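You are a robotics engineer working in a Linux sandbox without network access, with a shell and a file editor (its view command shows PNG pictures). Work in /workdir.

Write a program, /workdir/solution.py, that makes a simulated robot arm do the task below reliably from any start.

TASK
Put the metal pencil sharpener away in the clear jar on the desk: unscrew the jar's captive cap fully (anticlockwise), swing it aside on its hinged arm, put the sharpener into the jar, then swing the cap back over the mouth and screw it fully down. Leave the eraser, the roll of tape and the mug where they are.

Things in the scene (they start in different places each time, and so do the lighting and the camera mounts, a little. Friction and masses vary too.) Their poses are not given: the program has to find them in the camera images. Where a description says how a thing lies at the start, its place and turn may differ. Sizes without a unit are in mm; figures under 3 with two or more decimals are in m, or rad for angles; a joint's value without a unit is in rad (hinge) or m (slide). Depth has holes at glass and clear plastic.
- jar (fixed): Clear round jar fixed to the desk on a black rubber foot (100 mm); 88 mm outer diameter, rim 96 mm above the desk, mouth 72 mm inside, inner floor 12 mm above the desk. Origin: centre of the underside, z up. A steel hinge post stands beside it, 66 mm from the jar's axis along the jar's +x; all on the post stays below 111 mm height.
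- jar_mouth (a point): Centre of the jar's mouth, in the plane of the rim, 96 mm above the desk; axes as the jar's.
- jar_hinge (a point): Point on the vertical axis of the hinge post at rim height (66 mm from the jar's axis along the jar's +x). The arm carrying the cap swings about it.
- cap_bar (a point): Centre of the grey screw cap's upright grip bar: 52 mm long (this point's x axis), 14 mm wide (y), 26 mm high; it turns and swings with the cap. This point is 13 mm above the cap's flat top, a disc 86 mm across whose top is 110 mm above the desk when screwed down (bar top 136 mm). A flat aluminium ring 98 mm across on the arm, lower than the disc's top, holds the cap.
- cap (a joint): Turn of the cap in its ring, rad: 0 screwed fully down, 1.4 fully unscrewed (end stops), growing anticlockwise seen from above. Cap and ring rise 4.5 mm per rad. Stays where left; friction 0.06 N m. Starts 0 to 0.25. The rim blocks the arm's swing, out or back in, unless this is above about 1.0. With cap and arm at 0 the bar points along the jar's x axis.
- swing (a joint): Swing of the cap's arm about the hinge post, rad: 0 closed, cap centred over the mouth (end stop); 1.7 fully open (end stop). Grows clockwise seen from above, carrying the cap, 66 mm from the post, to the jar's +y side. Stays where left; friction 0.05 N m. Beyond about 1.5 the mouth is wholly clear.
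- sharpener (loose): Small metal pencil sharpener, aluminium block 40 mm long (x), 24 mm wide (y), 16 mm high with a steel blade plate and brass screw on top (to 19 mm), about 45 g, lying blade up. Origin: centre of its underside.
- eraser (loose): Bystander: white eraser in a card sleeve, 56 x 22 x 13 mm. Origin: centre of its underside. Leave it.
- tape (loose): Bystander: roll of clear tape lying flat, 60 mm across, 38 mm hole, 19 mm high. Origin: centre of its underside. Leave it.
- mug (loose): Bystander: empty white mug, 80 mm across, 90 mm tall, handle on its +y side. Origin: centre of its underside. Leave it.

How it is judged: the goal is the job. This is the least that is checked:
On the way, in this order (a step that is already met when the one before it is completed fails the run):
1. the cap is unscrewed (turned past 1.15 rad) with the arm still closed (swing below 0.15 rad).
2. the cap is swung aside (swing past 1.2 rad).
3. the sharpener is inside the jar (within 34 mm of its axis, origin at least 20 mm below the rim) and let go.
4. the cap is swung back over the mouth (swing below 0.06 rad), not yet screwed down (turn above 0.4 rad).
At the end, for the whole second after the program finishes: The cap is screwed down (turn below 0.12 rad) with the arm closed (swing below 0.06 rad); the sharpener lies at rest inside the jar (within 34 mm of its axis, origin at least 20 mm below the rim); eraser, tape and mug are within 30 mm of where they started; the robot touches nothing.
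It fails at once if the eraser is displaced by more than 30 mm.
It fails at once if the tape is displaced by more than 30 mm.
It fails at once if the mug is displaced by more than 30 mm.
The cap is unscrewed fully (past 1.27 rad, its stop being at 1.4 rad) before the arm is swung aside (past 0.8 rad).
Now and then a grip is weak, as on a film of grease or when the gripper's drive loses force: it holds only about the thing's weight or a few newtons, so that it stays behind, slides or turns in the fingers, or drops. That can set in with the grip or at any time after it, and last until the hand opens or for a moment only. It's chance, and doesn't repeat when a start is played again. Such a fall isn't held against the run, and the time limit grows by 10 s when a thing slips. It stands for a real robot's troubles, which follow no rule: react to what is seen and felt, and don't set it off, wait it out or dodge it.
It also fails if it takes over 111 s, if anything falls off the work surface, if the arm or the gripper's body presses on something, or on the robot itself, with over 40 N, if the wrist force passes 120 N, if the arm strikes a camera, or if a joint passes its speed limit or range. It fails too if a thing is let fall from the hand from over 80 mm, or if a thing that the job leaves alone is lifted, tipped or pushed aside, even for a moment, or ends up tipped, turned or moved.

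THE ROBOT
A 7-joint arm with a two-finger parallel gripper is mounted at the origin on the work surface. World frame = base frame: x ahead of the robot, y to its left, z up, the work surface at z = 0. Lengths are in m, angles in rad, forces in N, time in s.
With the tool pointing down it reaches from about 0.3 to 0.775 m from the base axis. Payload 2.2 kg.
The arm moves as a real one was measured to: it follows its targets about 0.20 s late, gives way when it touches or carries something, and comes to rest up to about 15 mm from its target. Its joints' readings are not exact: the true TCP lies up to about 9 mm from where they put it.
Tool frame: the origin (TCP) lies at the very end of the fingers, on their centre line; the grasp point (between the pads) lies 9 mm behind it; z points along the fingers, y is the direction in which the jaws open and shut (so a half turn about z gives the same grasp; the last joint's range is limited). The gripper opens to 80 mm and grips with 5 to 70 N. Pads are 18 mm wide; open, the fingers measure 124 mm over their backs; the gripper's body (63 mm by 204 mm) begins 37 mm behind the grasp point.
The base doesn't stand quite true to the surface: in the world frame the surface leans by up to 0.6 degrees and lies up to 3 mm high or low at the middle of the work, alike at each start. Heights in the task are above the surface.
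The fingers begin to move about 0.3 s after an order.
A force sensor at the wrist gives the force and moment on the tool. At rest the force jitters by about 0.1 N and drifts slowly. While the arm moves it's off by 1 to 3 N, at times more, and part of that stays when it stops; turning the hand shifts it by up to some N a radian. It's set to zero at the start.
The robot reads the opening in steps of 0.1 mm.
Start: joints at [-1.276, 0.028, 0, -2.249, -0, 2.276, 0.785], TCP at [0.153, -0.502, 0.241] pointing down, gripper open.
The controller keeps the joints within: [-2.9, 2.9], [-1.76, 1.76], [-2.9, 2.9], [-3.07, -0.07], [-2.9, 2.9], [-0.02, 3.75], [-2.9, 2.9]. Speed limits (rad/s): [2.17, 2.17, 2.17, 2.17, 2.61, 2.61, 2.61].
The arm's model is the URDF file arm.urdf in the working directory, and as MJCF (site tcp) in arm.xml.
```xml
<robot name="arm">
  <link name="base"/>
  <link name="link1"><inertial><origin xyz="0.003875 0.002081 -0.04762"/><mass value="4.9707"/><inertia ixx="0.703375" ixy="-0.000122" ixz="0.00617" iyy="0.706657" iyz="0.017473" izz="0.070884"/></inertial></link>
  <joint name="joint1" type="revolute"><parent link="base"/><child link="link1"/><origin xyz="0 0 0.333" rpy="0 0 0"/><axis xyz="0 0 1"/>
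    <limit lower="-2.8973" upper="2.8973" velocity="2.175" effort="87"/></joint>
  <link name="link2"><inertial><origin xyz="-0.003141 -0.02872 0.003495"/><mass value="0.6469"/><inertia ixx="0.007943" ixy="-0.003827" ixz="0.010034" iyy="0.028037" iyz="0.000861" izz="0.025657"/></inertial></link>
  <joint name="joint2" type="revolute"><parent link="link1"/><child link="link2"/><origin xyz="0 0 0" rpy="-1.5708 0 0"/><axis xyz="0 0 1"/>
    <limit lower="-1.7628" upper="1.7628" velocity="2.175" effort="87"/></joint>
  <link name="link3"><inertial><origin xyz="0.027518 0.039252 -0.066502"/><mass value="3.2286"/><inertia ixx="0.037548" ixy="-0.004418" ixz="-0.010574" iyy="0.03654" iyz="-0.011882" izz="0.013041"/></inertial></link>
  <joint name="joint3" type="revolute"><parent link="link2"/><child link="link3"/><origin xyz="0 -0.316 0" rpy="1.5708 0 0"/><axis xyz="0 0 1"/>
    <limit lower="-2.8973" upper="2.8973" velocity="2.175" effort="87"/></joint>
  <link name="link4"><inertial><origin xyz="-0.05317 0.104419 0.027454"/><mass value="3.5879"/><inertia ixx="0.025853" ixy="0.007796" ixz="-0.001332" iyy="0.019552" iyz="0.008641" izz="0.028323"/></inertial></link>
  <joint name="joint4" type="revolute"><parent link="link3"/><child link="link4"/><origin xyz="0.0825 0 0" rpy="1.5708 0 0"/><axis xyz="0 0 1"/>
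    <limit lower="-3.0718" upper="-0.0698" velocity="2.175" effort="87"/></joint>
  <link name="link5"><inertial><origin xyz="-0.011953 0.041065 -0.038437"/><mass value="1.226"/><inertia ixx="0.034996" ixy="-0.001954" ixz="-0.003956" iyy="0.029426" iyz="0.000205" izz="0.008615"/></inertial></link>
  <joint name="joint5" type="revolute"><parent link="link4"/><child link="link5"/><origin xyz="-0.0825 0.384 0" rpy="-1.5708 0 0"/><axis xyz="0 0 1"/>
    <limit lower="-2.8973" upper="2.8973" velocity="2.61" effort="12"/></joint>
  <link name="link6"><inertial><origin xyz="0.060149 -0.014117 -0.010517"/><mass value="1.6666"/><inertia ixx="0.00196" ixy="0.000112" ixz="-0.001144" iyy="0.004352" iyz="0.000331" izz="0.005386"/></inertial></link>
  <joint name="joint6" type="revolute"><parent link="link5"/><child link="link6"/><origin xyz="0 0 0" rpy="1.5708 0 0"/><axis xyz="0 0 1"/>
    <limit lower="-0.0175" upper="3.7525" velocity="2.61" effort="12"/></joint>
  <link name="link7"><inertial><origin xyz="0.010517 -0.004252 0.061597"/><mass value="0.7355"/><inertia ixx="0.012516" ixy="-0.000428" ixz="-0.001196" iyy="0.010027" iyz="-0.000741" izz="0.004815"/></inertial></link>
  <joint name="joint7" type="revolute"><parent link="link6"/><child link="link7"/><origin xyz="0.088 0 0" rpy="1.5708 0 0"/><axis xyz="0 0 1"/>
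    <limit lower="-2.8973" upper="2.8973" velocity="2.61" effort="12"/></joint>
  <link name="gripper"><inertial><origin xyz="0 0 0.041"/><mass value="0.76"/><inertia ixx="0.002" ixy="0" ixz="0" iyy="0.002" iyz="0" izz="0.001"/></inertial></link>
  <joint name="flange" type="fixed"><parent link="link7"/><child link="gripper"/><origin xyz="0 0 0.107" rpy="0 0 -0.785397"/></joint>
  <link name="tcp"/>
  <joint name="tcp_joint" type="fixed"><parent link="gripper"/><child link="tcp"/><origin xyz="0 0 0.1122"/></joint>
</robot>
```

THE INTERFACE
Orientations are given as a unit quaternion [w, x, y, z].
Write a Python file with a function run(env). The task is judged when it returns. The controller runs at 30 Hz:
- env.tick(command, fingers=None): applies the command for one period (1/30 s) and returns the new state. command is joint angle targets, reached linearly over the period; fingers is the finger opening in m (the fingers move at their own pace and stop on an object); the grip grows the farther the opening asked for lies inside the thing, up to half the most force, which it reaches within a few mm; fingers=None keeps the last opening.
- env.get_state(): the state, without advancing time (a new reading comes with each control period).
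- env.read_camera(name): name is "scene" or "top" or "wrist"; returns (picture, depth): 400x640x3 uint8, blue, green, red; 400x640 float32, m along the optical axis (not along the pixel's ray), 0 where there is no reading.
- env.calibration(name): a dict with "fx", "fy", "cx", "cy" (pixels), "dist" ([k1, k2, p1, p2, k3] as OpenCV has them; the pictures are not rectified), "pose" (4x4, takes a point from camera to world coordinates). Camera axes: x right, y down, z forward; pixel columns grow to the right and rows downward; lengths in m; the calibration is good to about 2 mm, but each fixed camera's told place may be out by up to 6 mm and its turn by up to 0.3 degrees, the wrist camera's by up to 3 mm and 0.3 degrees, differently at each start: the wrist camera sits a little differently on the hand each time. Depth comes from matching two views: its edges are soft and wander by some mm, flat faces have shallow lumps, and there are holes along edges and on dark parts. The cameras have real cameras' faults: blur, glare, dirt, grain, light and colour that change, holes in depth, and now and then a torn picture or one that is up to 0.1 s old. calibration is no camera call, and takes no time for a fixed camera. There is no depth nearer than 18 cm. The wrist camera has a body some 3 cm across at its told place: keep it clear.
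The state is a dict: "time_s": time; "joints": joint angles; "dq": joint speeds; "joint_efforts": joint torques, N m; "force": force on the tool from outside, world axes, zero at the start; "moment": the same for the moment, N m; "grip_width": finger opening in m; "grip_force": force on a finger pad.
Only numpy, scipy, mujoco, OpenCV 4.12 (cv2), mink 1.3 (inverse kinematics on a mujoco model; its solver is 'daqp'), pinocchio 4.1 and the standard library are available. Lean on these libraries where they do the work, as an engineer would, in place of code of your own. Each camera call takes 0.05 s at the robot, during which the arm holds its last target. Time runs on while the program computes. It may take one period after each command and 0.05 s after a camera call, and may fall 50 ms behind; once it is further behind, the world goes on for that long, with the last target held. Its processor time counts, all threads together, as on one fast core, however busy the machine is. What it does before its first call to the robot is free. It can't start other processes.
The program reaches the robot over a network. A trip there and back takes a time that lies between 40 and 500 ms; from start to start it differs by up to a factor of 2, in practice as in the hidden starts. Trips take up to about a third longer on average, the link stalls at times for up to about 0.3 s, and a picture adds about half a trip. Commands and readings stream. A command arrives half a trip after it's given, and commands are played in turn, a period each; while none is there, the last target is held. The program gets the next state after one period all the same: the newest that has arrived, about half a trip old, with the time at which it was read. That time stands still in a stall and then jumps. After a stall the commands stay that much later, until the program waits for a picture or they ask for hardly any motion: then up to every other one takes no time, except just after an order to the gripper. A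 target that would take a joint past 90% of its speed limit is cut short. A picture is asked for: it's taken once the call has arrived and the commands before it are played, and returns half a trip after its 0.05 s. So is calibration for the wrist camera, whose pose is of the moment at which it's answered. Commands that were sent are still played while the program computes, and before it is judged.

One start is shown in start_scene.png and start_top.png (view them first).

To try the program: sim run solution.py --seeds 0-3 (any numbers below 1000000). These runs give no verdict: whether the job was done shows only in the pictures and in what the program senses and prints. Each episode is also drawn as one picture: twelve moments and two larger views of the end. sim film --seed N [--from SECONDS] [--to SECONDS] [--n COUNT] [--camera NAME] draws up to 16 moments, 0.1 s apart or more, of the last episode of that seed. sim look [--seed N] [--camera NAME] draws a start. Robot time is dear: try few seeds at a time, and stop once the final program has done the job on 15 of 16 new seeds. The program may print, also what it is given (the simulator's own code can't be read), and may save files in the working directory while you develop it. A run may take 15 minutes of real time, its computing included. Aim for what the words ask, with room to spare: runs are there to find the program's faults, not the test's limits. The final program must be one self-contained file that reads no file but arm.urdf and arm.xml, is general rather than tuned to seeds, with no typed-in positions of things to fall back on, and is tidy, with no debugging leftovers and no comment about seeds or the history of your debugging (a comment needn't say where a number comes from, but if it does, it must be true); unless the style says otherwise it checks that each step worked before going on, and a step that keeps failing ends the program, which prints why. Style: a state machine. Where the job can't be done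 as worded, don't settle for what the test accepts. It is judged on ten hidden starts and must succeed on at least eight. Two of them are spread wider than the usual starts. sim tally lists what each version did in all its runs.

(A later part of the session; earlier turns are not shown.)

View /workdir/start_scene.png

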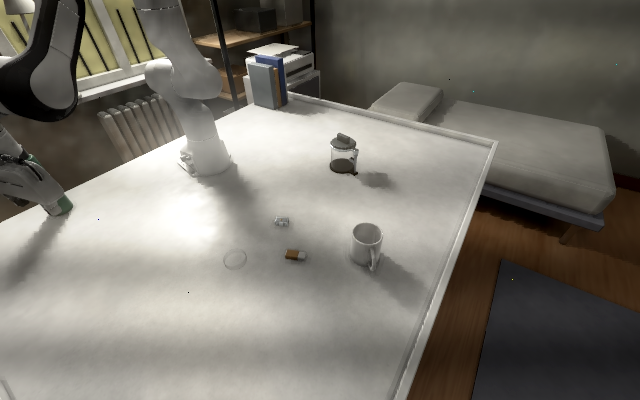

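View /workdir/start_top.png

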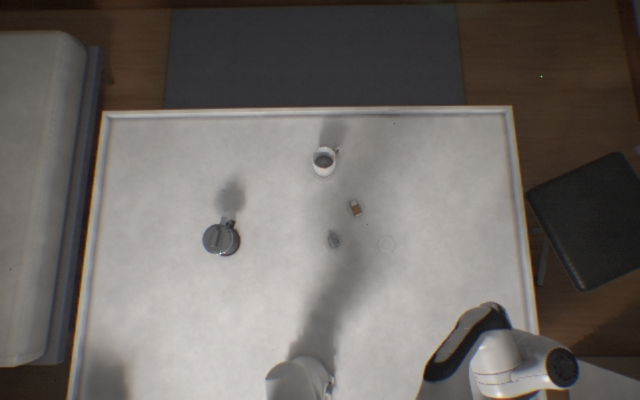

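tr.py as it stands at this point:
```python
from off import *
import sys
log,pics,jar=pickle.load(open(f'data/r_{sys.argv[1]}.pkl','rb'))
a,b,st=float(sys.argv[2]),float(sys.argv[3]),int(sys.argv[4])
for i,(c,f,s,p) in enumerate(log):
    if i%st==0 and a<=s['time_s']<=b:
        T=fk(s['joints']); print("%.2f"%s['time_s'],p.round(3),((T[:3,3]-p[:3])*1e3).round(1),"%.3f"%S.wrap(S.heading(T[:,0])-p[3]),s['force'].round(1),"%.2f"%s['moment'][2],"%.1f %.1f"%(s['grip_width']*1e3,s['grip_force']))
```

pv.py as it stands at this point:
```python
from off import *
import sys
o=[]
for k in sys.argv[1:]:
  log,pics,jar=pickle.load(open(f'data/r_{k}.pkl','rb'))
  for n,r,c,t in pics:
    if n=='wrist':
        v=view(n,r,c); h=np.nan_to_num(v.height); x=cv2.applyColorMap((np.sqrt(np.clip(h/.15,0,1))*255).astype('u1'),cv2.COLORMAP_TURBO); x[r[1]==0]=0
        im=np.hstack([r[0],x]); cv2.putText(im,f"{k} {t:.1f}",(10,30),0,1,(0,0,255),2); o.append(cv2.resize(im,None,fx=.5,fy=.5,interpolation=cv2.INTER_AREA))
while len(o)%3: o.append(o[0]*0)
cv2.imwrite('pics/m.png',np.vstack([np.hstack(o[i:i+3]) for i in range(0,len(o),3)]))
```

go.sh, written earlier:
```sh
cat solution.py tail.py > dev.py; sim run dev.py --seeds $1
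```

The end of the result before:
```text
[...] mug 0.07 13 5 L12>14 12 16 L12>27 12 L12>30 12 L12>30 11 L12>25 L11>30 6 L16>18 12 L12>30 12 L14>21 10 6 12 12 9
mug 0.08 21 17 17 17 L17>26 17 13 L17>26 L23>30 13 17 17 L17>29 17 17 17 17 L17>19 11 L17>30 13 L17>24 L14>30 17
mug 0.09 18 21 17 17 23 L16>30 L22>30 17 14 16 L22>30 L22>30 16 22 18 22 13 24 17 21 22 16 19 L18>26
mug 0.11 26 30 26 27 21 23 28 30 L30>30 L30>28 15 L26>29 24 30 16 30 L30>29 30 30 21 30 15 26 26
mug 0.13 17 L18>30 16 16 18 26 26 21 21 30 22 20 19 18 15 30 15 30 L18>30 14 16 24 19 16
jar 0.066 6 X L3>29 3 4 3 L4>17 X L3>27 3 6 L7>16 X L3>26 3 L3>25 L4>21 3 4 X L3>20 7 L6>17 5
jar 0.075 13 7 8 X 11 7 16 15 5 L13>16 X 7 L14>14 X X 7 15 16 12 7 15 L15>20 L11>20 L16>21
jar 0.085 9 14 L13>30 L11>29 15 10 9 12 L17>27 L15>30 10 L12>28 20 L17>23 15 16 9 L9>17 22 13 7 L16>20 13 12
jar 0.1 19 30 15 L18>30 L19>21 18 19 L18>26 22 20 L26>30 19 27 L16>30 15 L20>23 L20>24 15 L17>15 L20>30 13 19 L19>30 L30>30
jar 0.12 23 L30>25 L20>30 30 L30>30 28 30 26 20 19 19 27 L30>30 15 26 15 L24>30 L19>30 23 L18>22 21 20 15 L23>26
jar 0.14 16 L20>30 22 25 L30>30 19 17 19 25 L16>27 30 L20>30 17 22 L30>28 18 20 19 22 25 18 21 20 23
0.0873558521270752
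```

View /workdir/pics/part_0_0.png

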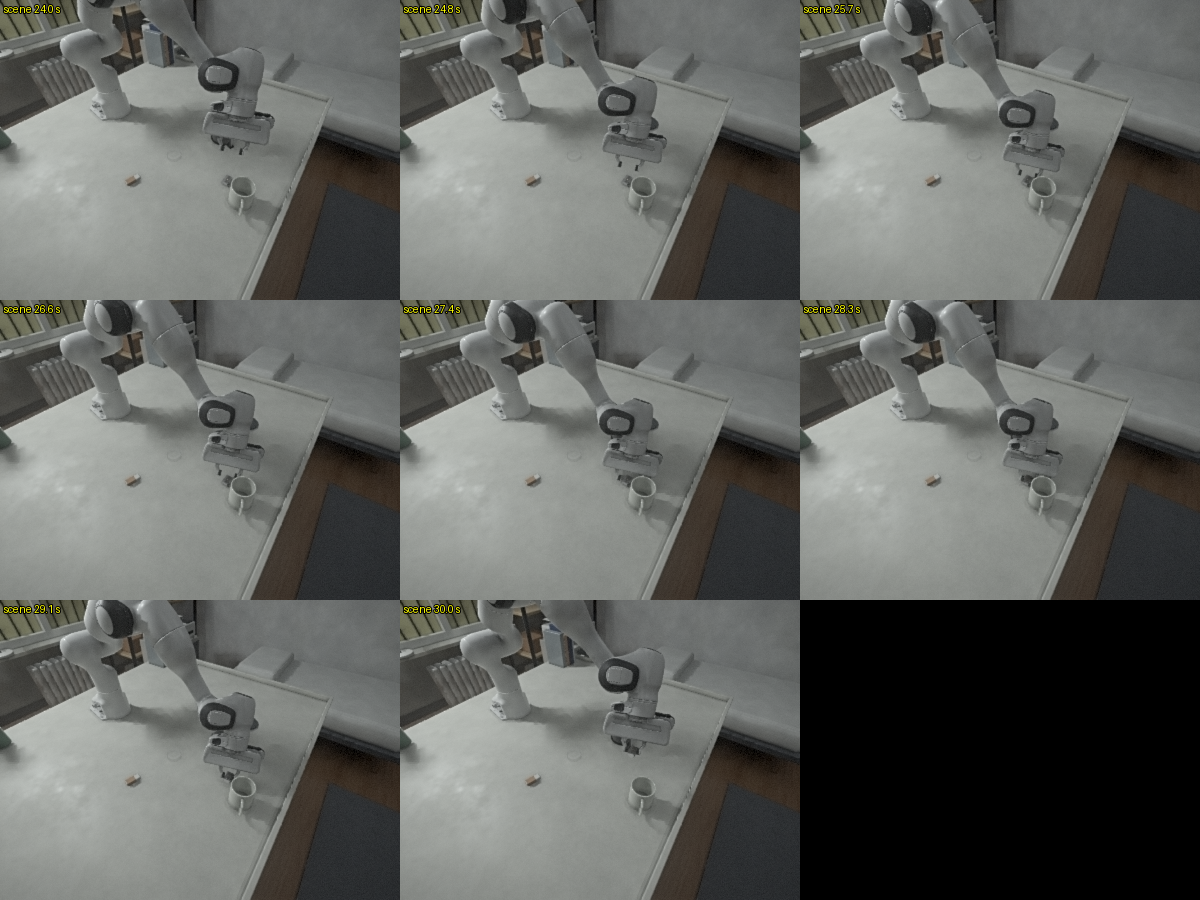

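```bash
cd /workdir; sed -i 's/MAXSET=2/MAXSET=4/' tail.py; sh go.sh 20-24 | grep -v -E "s  (survey_desk|locate_jar|grip_bar|unscrew|swing_|inspect_|screw_down|insert|carry)"; cat solution.py tail.py > dev2.py; cat >> dev2.py <<'E'
_pg=plan_grasp; _n=[0]
def plan_grasp(arm,block,clutter):
    _n[0]+=1
    if _n[0]==1:
        b=Block(block.xy,block.axis+np.pi/2,block.length,block.length,block.height,block.desk); return _pg(arm,b,clutter)
    return _pg(arm,block,clutter)
E
sim run dev2.py --seeds 5
```

```text
seed 20: ran (61.33 s, 0.52 s of it while the program computed)
  peaks (forces smoothed over 0.04 s; joint_speed as a share of its limit): {'wrist_N': 5.81, 'joint_speed': 0.82}
  printed:
       4.0 s    jar at [0.5747 0.0296], yaw 0.028, desk 0.0009, cap turn 0.130
      12.5 s    beyond 0.03 torque -0.23 off -0.004
      13.4 s    beyond 0.07 torque -0.52 off -0.016
      19.9 s    seen turn 1.343, swing 1.688
      19.9 s  locate_sharpener
      22.1 s    Block(xy=array([ 0.4771015 , -0.07984489]), axis=np.float64(1.963087212477539), length=0.03962173843383789, width=0.025885921478271484, height=np.float64(0.01722740269687902), desk=np.float64(0.00039332056770889634)) Grasp(pose=array([ 0.47545191, -0.07585783,  0.00870815,  1.96308721,  0.5       ]), opening=0.043885921478271486, fits_jar=True)
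      22.1 s  pick
      31.3 s    width 0.023364000000000003 force 34.99948024749756
      40.5 s    depth 0.0241 True
      54.1 s    beyond 0.03 torque 0.20 off 0.014
      55.1 s    beyond 0.07 torque 0.34 off 0.019
      59.3 s    seen turn 0.009, swing -0.001
      59.3 s  done: the sharpener is in the jar and the cap is screwed down
    key 0.3593
seed 21: ran (55.0 s, 0.45 s of it while the program computed)
  peaks (forces smoothed over 0.04 s; joint_speed as a share of its limit): {'wrist_N': 5.51, 'joint_speed': 0.65}
  printed:
       3.8 s    jar at [0.6094 0.0512], yaw -0.359, desk 0.0017, cap turn 0.156
      11.7 s    beyond 0.03 torque -0.28 off -0.010
      18.1 s    seen turn 1.379, swing 1.690
      18.1 s  locate_sharpener
      20.4 s    Block(xy=array([ 0.45458609, -0.28149673]), axis=np.float64(2.5631109881939507), length=0.04107355499267578, width=0.024480552673339845, height=np.float64(0.01725943533527692), desk=np.float64(-0.0003248915466108785)) Grasp(pose=array([ 0.45458609, -0.28149673,  0.00367511, -0.57848167,  0.        ]), opening=0.04248055267333985, fits_jar=True)
      20.4 s  pick
      26.6 s    width 0.023628000000000003 force 34.96884763240814
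      35.1 s    depth 0.0236 True
      48.2 s    beyond 0.03 torque 0.25 off 0.014
      49.1 s    beyond 0.07 torque 0.33 off 0.019
      53.2 s    seen turn 0.008, swing 0.008
      53.2 s  done: the sharpener is in the jar and the cap is screwed down
    key 0.3587
seed 22: ran (57.82 s, 0.27 s of it while the program computed)
  peaks (forces smoothed over 0.04 s; joint_speed as a share of its limit): {'wrist_N': 5.67, 'joint_speed': 0.68}
  printed:
       3.8 s    jar at [0.5308 0.0931], yaw 0.149, desk -0.0009, cap turn 0.114
      12.4 s    beyond 0.03 torque -0.29 off -0.010
      18.9 s    seen turn 1.340, swing 1.686
      18.9 s  locate_sharpener
      21.0 s    Block(xy=array([ 0.57487158, -0.0893375 ]), axis=np.float64(0.5426965368018525), length=0.04058453369140625, width=0.025066261291503907, height=np.float64(0.017044758211565484), desk=np.float64(-0.0022563707445699757)) Grasp(pose=array([ 0.57487158, -0.0893375 ,  0.00174363,  0.54269654,  0.        ]), opening=0.043066261291503906, fits_jar=True)
      21.0 s  pick
      28.4 s    width 0.023760000000000003 force 34.95194435119629
      37.2 s    depth 0.0242 True
      50.7 s    beyond 0.03 torque 0.20 off 0.015
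      51.6 s    beyond 0.07 torque 0.27 off 0.019
      55.8 s    seen turn 0.001, swing -0.001
      55.8 s  done: the sharpener is in the jar and the cap is screwed down
    key 0.3313
seed 23: ran (76.59 s, 0.37 s of it while the program computed)
  peaks (forces smoothed over 0.04 s; joint_speed as a share of its limit): {'wrist_N': 15.89, 'joint_speed': 0.73}
  printed:
       4.1 s    jar at [0.6404 0.1633], yaw -0.336, desk 0.0028, cap turn 0.164
      12.3 s    beyond 0.03 torque -0.31 off -0.012
      18.8 s    seen turn 1.388, swing 1.701
      18.8 s  locate_sharpener
      21.5 s    Block(xy=array([ 0.46849854, -0.22395885]), axis=np.float64(2.969631409896995), length=0.039766120910644534, width=0.023815635681152345, height=np.float64(0.017203847790879193), desk=np.float64(-0.0004098004687442)) Grasp(pose=array([ 0.46849854, -0.22395885,  0.0035902 , -1.74275757,  0.        ]), opening=0.057766120910644536, fits_jar=False)
      21.5 s  pick
      28.5 s    width 0.039732 force 34.99659061431885
      28.5 s  set_down
      33.2 s    taking the sharpener anew
      33.2 s  locate_sharpener
      36.2 s    Block(xy=array([ 0.46855609, -0.25389815]), axis=np.float64(2.960412744625631), length=0.03974995803833008, width=0.02527975082397461, height=np.float64(0.017220710471930935), desk=np.float64(-0.0006559185107183224)) Grasp(pose=array([ 0.46855609, -0.25389815,  0.00334408, -0.18117991,  0.        ]), opening=0.04327975082397461, fits_jar=True)
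      36.2 s  pick
      43.2 s    width 0.023628000000000003 force 34.99900996685028
      51.5 s    depth 0.0239 True
      58.7 s    the fingers met something on the way to the bar
      60.7 s    seen turn 0.391, swing 1.738
      60.7 s    the cap is not yet where it should be
      68.7 s    beyond 0.03 torque 0.13 off -0.007
      69.6 s    beyond 0.07 torque 0.02 off -0.010
      70.6 s    beyond 0.11 torque -0.07 off -0.014
      71.5 s    beyond 0.15 torque -0.17 off -0.018
      72.7 s    the cap did not unscrew to its stop
      74.7 s    seen turn 1.441, swing 1.640
      74.7 s    the cap is not yet where it should be
    Traceback (most recent call last):
      File "/workdir/dev.py", line 893, in run
        try: job.run()
             ~~~~~~~^^
      File "/workdir/dev.py", line 587, in run
        state = state()
      File "/workdir/dev.py", line 692, in grip_bar
        arm.travel(at_height(pose, pose[2] + 0.045))
        ~~~~~~~~~~^^^^^^^^^^^^^^^^^^^^^^^^^^^^^^^^^^
      File "/workdir/dev.py", line 241, in travel
        self.move(goal)
        ~~~~~~~~~^^^^^^
      File "/workdir/dev.py", line 235, in move
        return self.follow(lambda u: start + u * change, seconds, stop)
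               ~~~~~~~~~~~^^^^^^^^^^^^^^^^^^^^^^^^^^^^^^^^^^^^^^^^^^^^^
      File "/workdir/dev.py", line 226, in follow
        self.tick()
        ~~~~~~~~~^^
      File "/workdir/dev.py", line 207, in tick
        self.state = self.env.tick(self.planned.q + lead, self.fingers)
                     ~~~~~~~~~~~~~^^^^^^^^^^^^^^^^^^^^^^^^^^^^^^^^^^^^^
      File "/workdir/dev.py", line 881, in tick
        if sum(s.job.setbacks.values())>MAXSET: raise RuntimeError('dev abort')
                                                ^^^^^^^^^^^^^^^^^^^^^^^^^^^^^^^
    RuntimeError: dev abort
    key 0.3497
seed 24: ran (58.23 s, 0.42 s of it while the program computed)
  peaks (forces smoothed over 0.04 s; joint_speed as a share of its limit): {'wrist_N': 6.67, 'joint_speed': 0.76}
  printed:
       4.0 s    jar at [0.5053 0.2041], yaw 0.028, desk 0.0012, cap turn 0.139
      12.1 s    beyond 0.03 torque -0.00 off -0.005
      13.0 s    beyond 0.07 torque -0.25 off -0.014
      19.4 s    seen turn 1.333, swing 1.690
      19.4 s  locate_sharpener
      22.6 s    Block(xy=array([ 0.47896982, -0.36678711]), axis=np.float64(0.44089344241853384), length=0.03998330307006836, width=0.024592748641967775, height=np.float64(0.017089590371924656), desk=np.float64(-0.0030674888032734236)) Grasp(pose=array([ 0.47896982, -0.36678711,  0.00093251,  0.44089344,  0.        ]), opening=0.04259274864196777, fits_jar=True)
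      22.6 s  pick
      29.1 s    width 0.023760000000000003 force 34.99953210353851
      38.0 s    depth 0.0238 True
      51.3 s    beyond 0.03 torque 0.19 off 0.010
      52.3 s    beyond 0.07 torque 0.28 off 0.013
      56.3 s    seen turn 0.015, swing 0.006
      56.3 s  done: the sharpener is in the jar and the cap is screwed down
    key 0.3489
seed 20 drawn, picture: /workdir/pics/film_25_20.png
seed 21 drawn, picture: /workdir/pics/film_25_21.png
seed 22 drawn, picture: /workdir/pics/film_25_22.png
seed 23 drawn, picture: /workdir/pics/film_25_23.png
seed 24 drawn, picture: /workdir/pics/film_25_24.png
5 run
seed 5: ran (70.74 s, 0.42 s of it while the program computed)
  peaks (forces smoothed over 0.04 s; joint_speed as a share of its limit): {'wrist_N': 5.24, 'joint_speed': 0.66}
  printed:
       0.0 s  survey_desk
       0.0 s  locate_jar
       3.9 s    jar at [0.5935 0.0348], yaw -0.181, desk 0.0002, cap turn -0.006
       3.9 s  grip_bar
       9.6 s  unscrew
      12.4 s    beyond 0.03 torque -0.20 off -0.013
      13.3 s    beyond 0.07 torque -0.50 off -0.026
      13.3 s  swing_aside
      17.9 s  inspect_cap
      19.8 s    seen turn 1.349, swing 1.691
      19.8 s  locate_sharpener
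      21.9 s    Block(xy=array([ 0.56145654, -0.17438609]), axis=np.float64(2.1225683506700075), length=0.0413458251953125, width=0.02419237518310547, height=np.float64(0.017042496890340857), desk=np.float64(-0.0007640347511665926)) Grasp(pose=array([ 0.56145654, -0.17438609,  0.00323597,  0.25177202,  0.        ]), opening=0.0653458251953125, fits_jar=False)
      21.9 s  pick
      28.5 s    width 0.042504 force 33.384216509275575
      28.5 s  set_down
      33.8 s    taking the sharpener anew
      33.8 s  locate_sharpener
      36.5 s    Block(xy=array([ 0.5599751 , -0.14871695]), axis=np.float64(2.0874311691692338), length=0.04109449768066406, width=0.025062103271484375, height=np.float64(0.017135727107313918), desk=np.float64(-0.000641513637959097)) Grasp(pose=array([ 0.5599751 , -0.14871695,  0.00335849, -1.05416148,  0.        ]), opening=0.043062103271484374, fits_jar=True)
      36.5 s  pick
      43.1 s    width 0.023628000000000003 force 34.999675154685974
      43.1 s  carry
      47.1 s  insert
      50.9 s    depth 0.0240 True
      51.8 s  inspect_jar
      54.0 s  grip_bar
      58.6 s  swing_back
      62.0 s  screw_down
      64.6 s    beyond 0.03 torque 0.27 off 0.012
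      66.8 s  inspect_cap
      68.8 s    seen turn -0.008, swing 0.005
      68.8 s  done: the sharpener is in the jar and the cap is screwed down
    key 0.3368
seed 5 drawn, picture: /workdir/pics/film_26_5.png
1 run
```

```bash
cd /workdir; python tr.py 0.3497 53.5 60 3; echo; python tr.py 0.3497 61 73 8; python pv.py 0.3497; sim film --seed 23 --from 54.5 --to 59.5 --n 12 --camera wrist
```

View /workdir/pics/m.png

```text
53.57 [0.606 0.166 0.243 0.22  0.302] [ 37.9  -2.8 -43.6] -0.228 [-4.5  3.9 -0.7] 0.18 31.7 0.0
53.67 [0.602 0.166 0.248 0.247 0.334] [ 41.5  -1.3 -45.4] -0.206 [-4.6  3.  -1. ] 0.19 31.7 0.0
53.77 [0.602 0.166 0.249 0.25  0.337] [ 38.1   2.6 -34.5] -0.144 [-5.5  4.  -0.4] 0.20 31.7 0.0
53.86 [0.602 0.166 0.249 0.25  0.337] [ 30.4   5.3 -19.9] -0.083 [-7.3  4.2 -0.4] 0.23 31.7 0.0
53.97 [0.602 0.166 0.249 0.25  0.337] [18.1  5.3 -5. ] -0.033 [-8.3  4.3  0.7] 0.24 31.7 0.0
54.06 [0.602 0.166 0.249 0.25  0.337] [8.9 3.3 2.1] -0.013 [-7.9  3.8  1.3] 0.20 31.7 0.0
54.17 [0.602 0.166 0.249 0.25  0.337] [2.3 1.5 4.8] -0.003 [-7.2  4.2  0.6] 0.21 31.7 0.0
54.27 [0.602 0.166 0.249 0.25  0.337] [-0.3  0.8  4.2] 0.000 [-6.8  4.2  0.1] 0.21 31.7 0.0
54.37 [0.602 0.166 0.249 0.25  0.337] [-1.1  0.6  2.9] 0.002 [-6.7  4.5 -0.2] 0.21 31.7 0.0
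54.47 [0.602 0.166 0.249 0.25  0.337] [-1.5  0.5  2.3] 0.002 [-6.7  4.2  0.2] 0.20 31.7 0.0
55.06 [0.602 0.166 0.249 0.249 0.336] [-1.6  0.5  2.3] 0.003 [-6.7  4.1  0.3] 0.20 31.7 0.0
55.16 [0.606 0.167 0.246 0.218 0.325] [-6.1 -0.7  5. ] 0.034 [-6.6  4.2  0.1] 0.20 31.7 0.0
55.26 [0.622 0.171 0.237 0.113 0.285] [-21.4  -4.7  13.9] 0.139 [-6.8  4.3  0.2] 0.19 31.7 0.0
55.36 [ 0.647  0.178  0.222 -0.061  0.22 ] [-46.8 -11.3  28.8] 0.313 [-7.   4.3  0.2] 0.22 31.7 0.0
55.45 [ 0.677  0.186  0.204 -0.269  0.142] [-76.3 -19.4  45.7] 0.506 [-7.3  4.2  0.2] 0.23 31.7 0.0
55.56 [ 0.705  0.193  0.188 -0.459  0.071] [-99.6 -26.8  58.9] 0.626 [-7.3  4.  -1. ] 0.24 34.5 0.0
55.66 [ 0.724  0.198  0.177 -0.59   0.022] [-107.5  -29.2   64.2] 0.626 [-6.1  4.1 -0.6] 0.21 42.5 0.0
55.75 [ 0.732  0.2    0.172 -0.643  0.002] [-101.2  -26.9   57.6] 0.529 [-3.8  5.3  3.7] 0.21 44.6 0.0
55.85 [ 0.732  0.201  0.172 -0.648  0.   ] [-90.6 -25.   30.8] 0.369 [-2.5  4.5  2.4] 0.18 45.0 0.0
55.96 [ 0.732  0.201  0.172 -0.648  0.   ] [-84.5 -22.7 -12.2] 0.199 [-3.5  3.6 -2. ] 0.12 45.0 0.0
56.06 [ 0.732  0.201  0.172 -0.648  0.   ] [-72.  -19.7 -46.8] 0.084 [-4.3  1.8 -7.5] 0.09 45.0 0.0
56.16 [ 0.732  0.201  0.172 -0.648  0.   ] [-43.1 -12.5 -47.9] 0.037 [-13.4   6.1 -12.8] 0.58 45.0 7.6
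56.26 [ 0.732  0.201  0.172 -0.648  0.   ] [-30.3  -1.3 -35.7] 0.025 [-7.3  3.2 -4.6] 0.21 45.0 2.3
56.36 [ 0.732  0.201  0.172 -0.648  0.   ] [-14.4   1.8 -15.5] 0.012 [-1.4  2.8  1.7] 0.12 45.0 0.0
56.46 [ 0.732  0.201  0.172 -0.648  0.   ] [-4.7  1.2  0.1] 0.006 [-1.7  3.6  1.7] 0.12 45.0 0.0
56.56 [ 0.732  0.201  0.172 -0.648  0.   ] [-1.5 -0.2  5.5] 0.002 [-2.   2.8  0.6] 0.12 45.0 0.0
56.65 [ 0.732  0.201  0.172 -0.648  0.   ] [-1.2 -0.7  5.4] 0.001 [-1.8  2.7  0.3] 0.13 45.0 0.0
56.76 [ 0.732  0.201  0.172 -0.648  0.   ] [-1.6 -0.8  3.3] 0.001 [-1.8  2.9  0.1] 0.12 45.0 0.0
56.86 [ 0.732  0.201  0.172 -0.648  0.   ] [-1.9 -0.9  1.8] 0.001 [-2.3  2.8 -0. ] 0.13 45.0 0.0
56.96 [ 0.732  0.201  0.172 -0.648  0.   ] [-1.3 -1.1  0.9] 0.000 [-1.6  2.5 -0. ] 0.13 45.0 0.0
57.05 [ 0.732  0.201  0.172 -0.648  0.   ] [-0.8 -1.2  0.1] -0.000 [-1.9  2.3 -0.1] 0.11 45.0 0.0
57.16 [ 0.732  0.201  0.172 -0.648  0.   ] [-0.7 -0.9 -0.7] -0.000 [-1.9  2.7  0. ] 0.11 45.0 0.0
57.26 [ 0.732  0.201  0.172 -0.648  0.   ] [-0.7 -0.7 -0.8] -0.000 [-2.   3.2 -0.1] 0.12 45.0 0.0
57.36 [ 0.732  0.201  0.17  -0.648  0.   ] [-0.7 -0.6  1.3] -0.000 [-1.9  2.9 -0. ] 0.12 45.0 0.0
57.46 [ 0.732  0.201  0.165 -0.648  0.   ] [-0.6 -0.7  6.4] -0.000 [-2.   2.8  0. ] 0.11 45.0 0.0
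57.56 [ 0.732  0.201  0.157 -0.648  0.   ] [-0.5 -0.8 14.1] -0.000 [-2.   3.   0.1] 0.12 45.0 0.0
57.66 [ 0.732  0.201  0.148 -0.648  0.   ] [-0.5 -0.8 22.8] -0.000 [-1.9  2.7  0.3] 0.12 45.0 0.0
57.76 [ 0.732  0.201  0.139 -0.648  0.   ] [-0.6 -0.8 29.2] -0.000 [-2.   3.2  0.7] 0.12 45.0 0.0
57.86 [ 0.732  0.201  0.132 -0.648  0.   ] [-0.7 -0.8 30.8] -0.000 [-1.8  2.9  0.5] 0.12 45.0 0.0
57.96 [ 0.732  0.201  0.128 -0.648  0.   ] [-0.9 -0.9 26.5] -0.001 [-2.3  2.9 -0.1] 0.12 45.0 0.0
58.06 [ 0.732  0.201  0.127 -0.648  0.   ] [-1.2 -1.  17.9] -0.001 [-2.2  3.3  0.3] 0.12 45.0 0.0
58.15 [ 0.732  0.201  0.127 -0.648  0.   ] [-1.1 -1.   9.4] -0.001 [-2.1  6.   4.6] 0.08 45.0 3.4
58.26 [ 0.732  0.201  0.127 -0.648  0.   ] [-0.1 -0.2  7.8] -0.002 [-6.   1.3  8. ] 0.05 45.0 4.8
58.36 [ 0.732  0.2    0.128 -0.648  0.   ] [ 0.  -0.4  7.2] -0.003 [-4.8  2.6  7. ] 0.03 45.0 5.0
58.45 [ 0.732  0.2    0.131 -0.649  0.001] [ 0.1 -0.3  4.1] -0.003 [-5.   2.2  7.2] 0.05 45.0 4.9
58.56 [ 0.732  0.2    0.134 -0.649  0.002] [ 0.1 -0.3  1.1] -0.002 [-5.   2.1  7.2] 0.05 45.0 4.9
58.66 [ 0.732  0.2    0.135 -0.65   0.003] [-0.1 -0.3  0.8] -0.002 [-4.1  2.2  4.8] 0.06 45.0 4.3
58.76 [ 0.732  0.2    0.137 -0.65   0.003] [-0.4 -0.6 -0.2] -0.002 [-3.1  2.4  2.9] 0.07 45.0 2.9
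58.86 [ 0.732  0.2    0.154 -0.65   0.003] [ -0.5  -0.8 -16.9] -0.002 [-3.   2.3  2.4] 0.08 45.0 2.3
58.96 [ 0.732  0.2    0.178 -0.65   0.003] [ -0.5  -0.8 -41.2] -0.002 [-2.6  2.7  2.1] 0.09 45.0 2.1
59.06 [ 0.732  0.2    0.19  -0.65   0.003] [ -0.5  -0.8 -52. ] -0.002 [-2.6  2.   1.2] 0.12 45.0 0.8
59.16 [ 0.732  0.2    0.19  -0.645  0.004] [ -0.   -0.8 -47.5] -0.006 [-2.2  2.3 -1.2] 0.12 45.0 0.0
59.26 [ 0.73   0.201  0.194 -0.591  0.024] [  3.2  -0.7 -36.7] -0.060 [-0.9  2.4 -0.6] 0.12 45.0 0.0
59.36 [ 0.724  0.201  0.202 -0.461  0.073] [  9.6  -0.9 -25.7] -0.191 [-2.9  3.2  1.9] 0.12 45.0 0.0
59.45 [ 0.716  0.202  0.215 -0.27   0.144] [ 19.1  -1.3 -25.1] -0.379 [-2.9  3.5  1.3] 0.11 45.0 0.0
59.56 [ 0.707  0.202  0.228 -0.062  0.221] [ 27.8  -2.8 -32.7] -0.554 [-1.8  2.8  0.9] 0.08 45.0 0.0
59.66 [0.7   0.203 0.24  0.113 0.286] [ 36.   -3.3 -41.8] -0.641 [-3.2  3.2 -0.5] 0.10 45.0 0.0
59.76 [0.695 0.203 0.247 0.218 0.325] [ 41.4  -0.8 -43.6] -0.601 [-2.5  3.1 -1. ] 0.13 45.0 0.0
59.86 [0.694 0.203 0.249 0.249 0.336] [ 40.9   5.5 -34.8] -0.454 [-3.6  4.4 -1.7] 0.19 45.0 0.0
59.95 [0.694 0.203 0.249 0.25  0.337] [ 35.9   8.6 -21.4] -0.288 [-5.3  6.1  0.3] 0.24 45.0 0.0

61.39 [0.694 0.203 0.248 0.224 0.332] [ 0.3 -0.  -0.4] 0.027 [-6.8  4.2  0.3] 0.21 45.0 0.0
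61.66 [0.699 0.203 0.238 0.001 0.293] [-4.7  0.1  9. ] 0.241 [-6.4  4.2  0.2] 0.22 45.0 0.0
61.92 [ 0.709  0.202  0.218 -0.457  0.211] [-15.   -1.3  24.5] 0.562 [-6.8  4.4  0.2] 0.22 45.0 0.0
62.18 [ 0.721  0.201  0.195 -1.004  0.114] [-25.2  -0.8  33.8] 0.752 [-4.5  4.9 -0. ] 0.19 45.0 0.0
62.46 [ 0.73   0.2    0.176 -1.439  0.037] [-25.   -1.5  30.9] 0.649 [-2.   2.2  0.7] 0.09 45.0 0.0
62.72 [ 0.734  0.199  0.168 -1.629  0.003] [-15.4  -1.7  15.7] 0.367 [ 0.5 -0.  -0.4] -0.02 45.0 0.0
62.99 [ 0.734  0.199  0.168 -1.645  0.   ] [-3.5 -2.7 -0.2] 0.083 [ 0.2 -1.9 -0.8] -0.08 45.0 0.0
63.26 [ 0.734  0.199  0.168 -1.645  0.   ] [-0.2 -1.3 -2. ] 0.009 [ 0.1 -2.5 -0.1] -0.08 45.0 0.0
63.52 [ 0.734  0.199  0.167 -1.645  0.   ] [ 0.4 -0.9 -0.4] 0.001 [ 0.2 -2.5 -0.3] -0.09 45.0 0.0
63.78 [ 0.734  0.199  0.153 -1.645  0.   ] [ 0.4 -0.9 13.9] 0.000 [ 0.2 -2.3 -0.1] -0.08 45.0 0.0
64.06 [ 0.734  0.199  0.13  -1.645  0.   ] [-0.8 -1.2 30.7] -0.000 [ 0.8 -2.   0.5] -0.07 45.0 0.0
64.33 [ 0.734  0.199  0.123 -1.645  0.   ] [-1.5 -1.4 14.7] -0.000 [ 0.6 -2.   0.2] -0.08 45.0 0.0
64.58 [ 0.734  0.199  0.123 -1.645  0.   ] [-1.7 -1.5 -2.1] -0.000 [ 0.6 -1.8 -0.5] -0.07 45.0 0.0
64.86 [ 0.734  0.199  0.123 -1.645  0.   ] [-1.5 -1.4 -3. ] -0.000 [ 0.3 -2.3 -0.2] -0.08 45.0 0.0
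65.12 [ 0.734  0.199  0.123 -1.645  0.   ] [-1.3 -1.3 -2.7] -0.000 [-0.1 -2.2 -0.4] -0.08 45.0 0.0
65.39 [ 0.734  0.199  0.123 -1.645  0.   ] [ 0.7 -0.7  0.1] -0.000 [ 0.1 -2.1 -0.3] -0.07 45.0 0.0
65.66 [ 0.734  0.199  0.123 -1.645  0.   ] [ 0.8 -0.6  0.2] -0.000 [ 0.4 -2.1 -0.2] -0.08 45.0 0.0
65.92 [ 0.734  0.199  0.123 -1.645  0.   ] [ 0.8 -0.6  0.2] -0.000 [ 0.2 -2.2 -0.3] -0.07 42.8 0.0
66.19 [ 0.734  0.199  0.123 -1.645  0.   ] [ 0.8 -0.6  0.2] -0.000 [-0.8 -2.5 -0.3] -0.08 16.9 0.8
66.45 [ 0.734  0.199  0.123 -1.645  0.   ] [-0.1 -0.5  0.1] -0.000 [-1.4 -2.7 -0. ] -0.04 14.0 34.1
66.72 [ 0.734  0.199  0.123 -1.608  0.   ] [-0.1 -0.5 -0.1] -0.037 [-1.2 -2.7 -0.3] -0.05 14.0 34.1
66.98 [ 0.734  0.199  0.123 -1.454  0.   ] [-0.4 -0.4 -0.8] -0.177 [-0.8 -2.4 -0.2] -0.14 14.0 34.2
67.26 [ 0.734  0.199  0.125 -1.197  0.   ] [-0.4 -0.3 -1.5] -0.328 [-0.8 -2.  -0.2] -0.13 14.0 34.2
67.53 [ 0.734  0.199  0.126 -0.916  0.   ] [-0.3 -0.3 -1.8] -0.390 [-1.1 -0.9  0.4] -0.09 14.0 34.2
67.78 [ 0.734  0.199  0.127 -0.703  0.   ] [-0.2 -0.3 -1.5] -0.336 [-1.1  0.7 -0. ] -0.02 14.0 34.2
68.06 [ 0.734  0.199  0.127 -0.613  0.   ] [-0.  -0.2 -0.7] -0.176 [-2.3  1.7  0.3] 0.03 14.0 34.2
68.33 [ 0.734  0.199  0.127 -0.606  0.   ] [ 0.1 -0.2 -0. ] -0.045 [-2.5  2.9  0.4] 0.06 14.0 34.2
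68.59 [ 0.734  0.199  0.127 -0.606  0.   ] [ 0.1 -0.2  0.1] -0.009 [-2.8  2.8  0.2] 0.06 14.0 34.2
68.86 [ 0.734  0.199  0.127 -0.596  0.   ] [ 0.1 -0.2  0.1] -0.015 [-3.   2.8  0.4] 0.06 14.0 34.2
69.12 [ 0.734  0.199  0.127 -0.566  0.   ] [ 0.1 -0.2 -0. ] -0.041 [-2.9  2.8  0.5] 0.07 14.0 34.2
69.39 [ 0.734  0.199  0.127 -0.566  0.   ] [-0.6  0.1  0. ] -0.017 [-4.1  4.1  0.5] -0.05 14.1 34.3
69.65 [ 0.734  0.199  0.127 -0.566  0.   ] [-0.9  0.3  0. ] -0.010 [-4.4  3.9  0.3] -0.05 14.1 34.3
69.92 [ 0.734  0.199  0.128 -0.536  0.   ] [-0.9  0.3 -0.1] -0.040 [-4.5  3.8  0.5] -0.06 14.1 34.3
70.18 [ 0.734  0.199  0.128 -0.526  0.   ] [-1.5  0.6 -0.2] -0.035 [-5.6  4.2  0.4] -0.12 14.1 34.4
70.46 [ 0.734  0.199  0.128 -0.526  0.   ] [-2.4  1.1 -0.2] -0.015 [-6.2  4.1  0.3] -0.14 14.1 34.5
70.72 [ 0.734  0.199  0.128 -0.516  0.   ] [-2.5  1.1 -0.3] -0.023 [-6.3  4.1  0.4] -0.15 14.1 34.5
70.99 [ 0.734  0.199  0.128 -0.486  0.   ] [-2.6  1.2 -0.4] -0.050 [-6.6  4.   0.6] -0.17 14.1 34.5
71.26 [ 0.734  0.199  0.128 -0.486  0.   ] [-3.7  1.7 -0.4] -0.024 [-7.6  4.   0.8] -0.24 14.1 34.7
71.53 [ 0.734  0.199  0.128 -0.486 -0.   ] [-4.1  1.9 -0.4] -0.017 [-7.7  4.5  0.7] -0.25 14.1 34.7
71.79 [ 0.731  0.201  0.127 -0.502 -0.014] [-0.5  0.2 -0.1] -0.001 [-7.9  4.4  0.6] -0.24 14.1 34.7
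72.05 [ 0.73   0.201  0.127 -0.503 -0.016] [-1.2  0.5  0.1] -0.001 [-3.9  3.3  0.1] 0.02 14.0 34.2
72.33 [ 0.73   0.201  0.127 -0.503 -0.016] [-1.3  0.5  0.1] -0.001 [-3.7  3.6 -0. ] 0.05 14.0 34.2
72.59 [ 0.73   0.201  0.127 -0.503 -0.016] [-1.3  0.4  0.1] -0.002 [-2.6  3.3 -0.2] 0.15 32.2 0.0
72.86 [ 0.73   0.201  0.138 -0.503 -0.016] [ -1.3   0.4 -10.8] -0.002 [-2.7  3.3 -0.1] 0.14 44.9 0.0
picture: /workdir/pics/part_1_23.png
```

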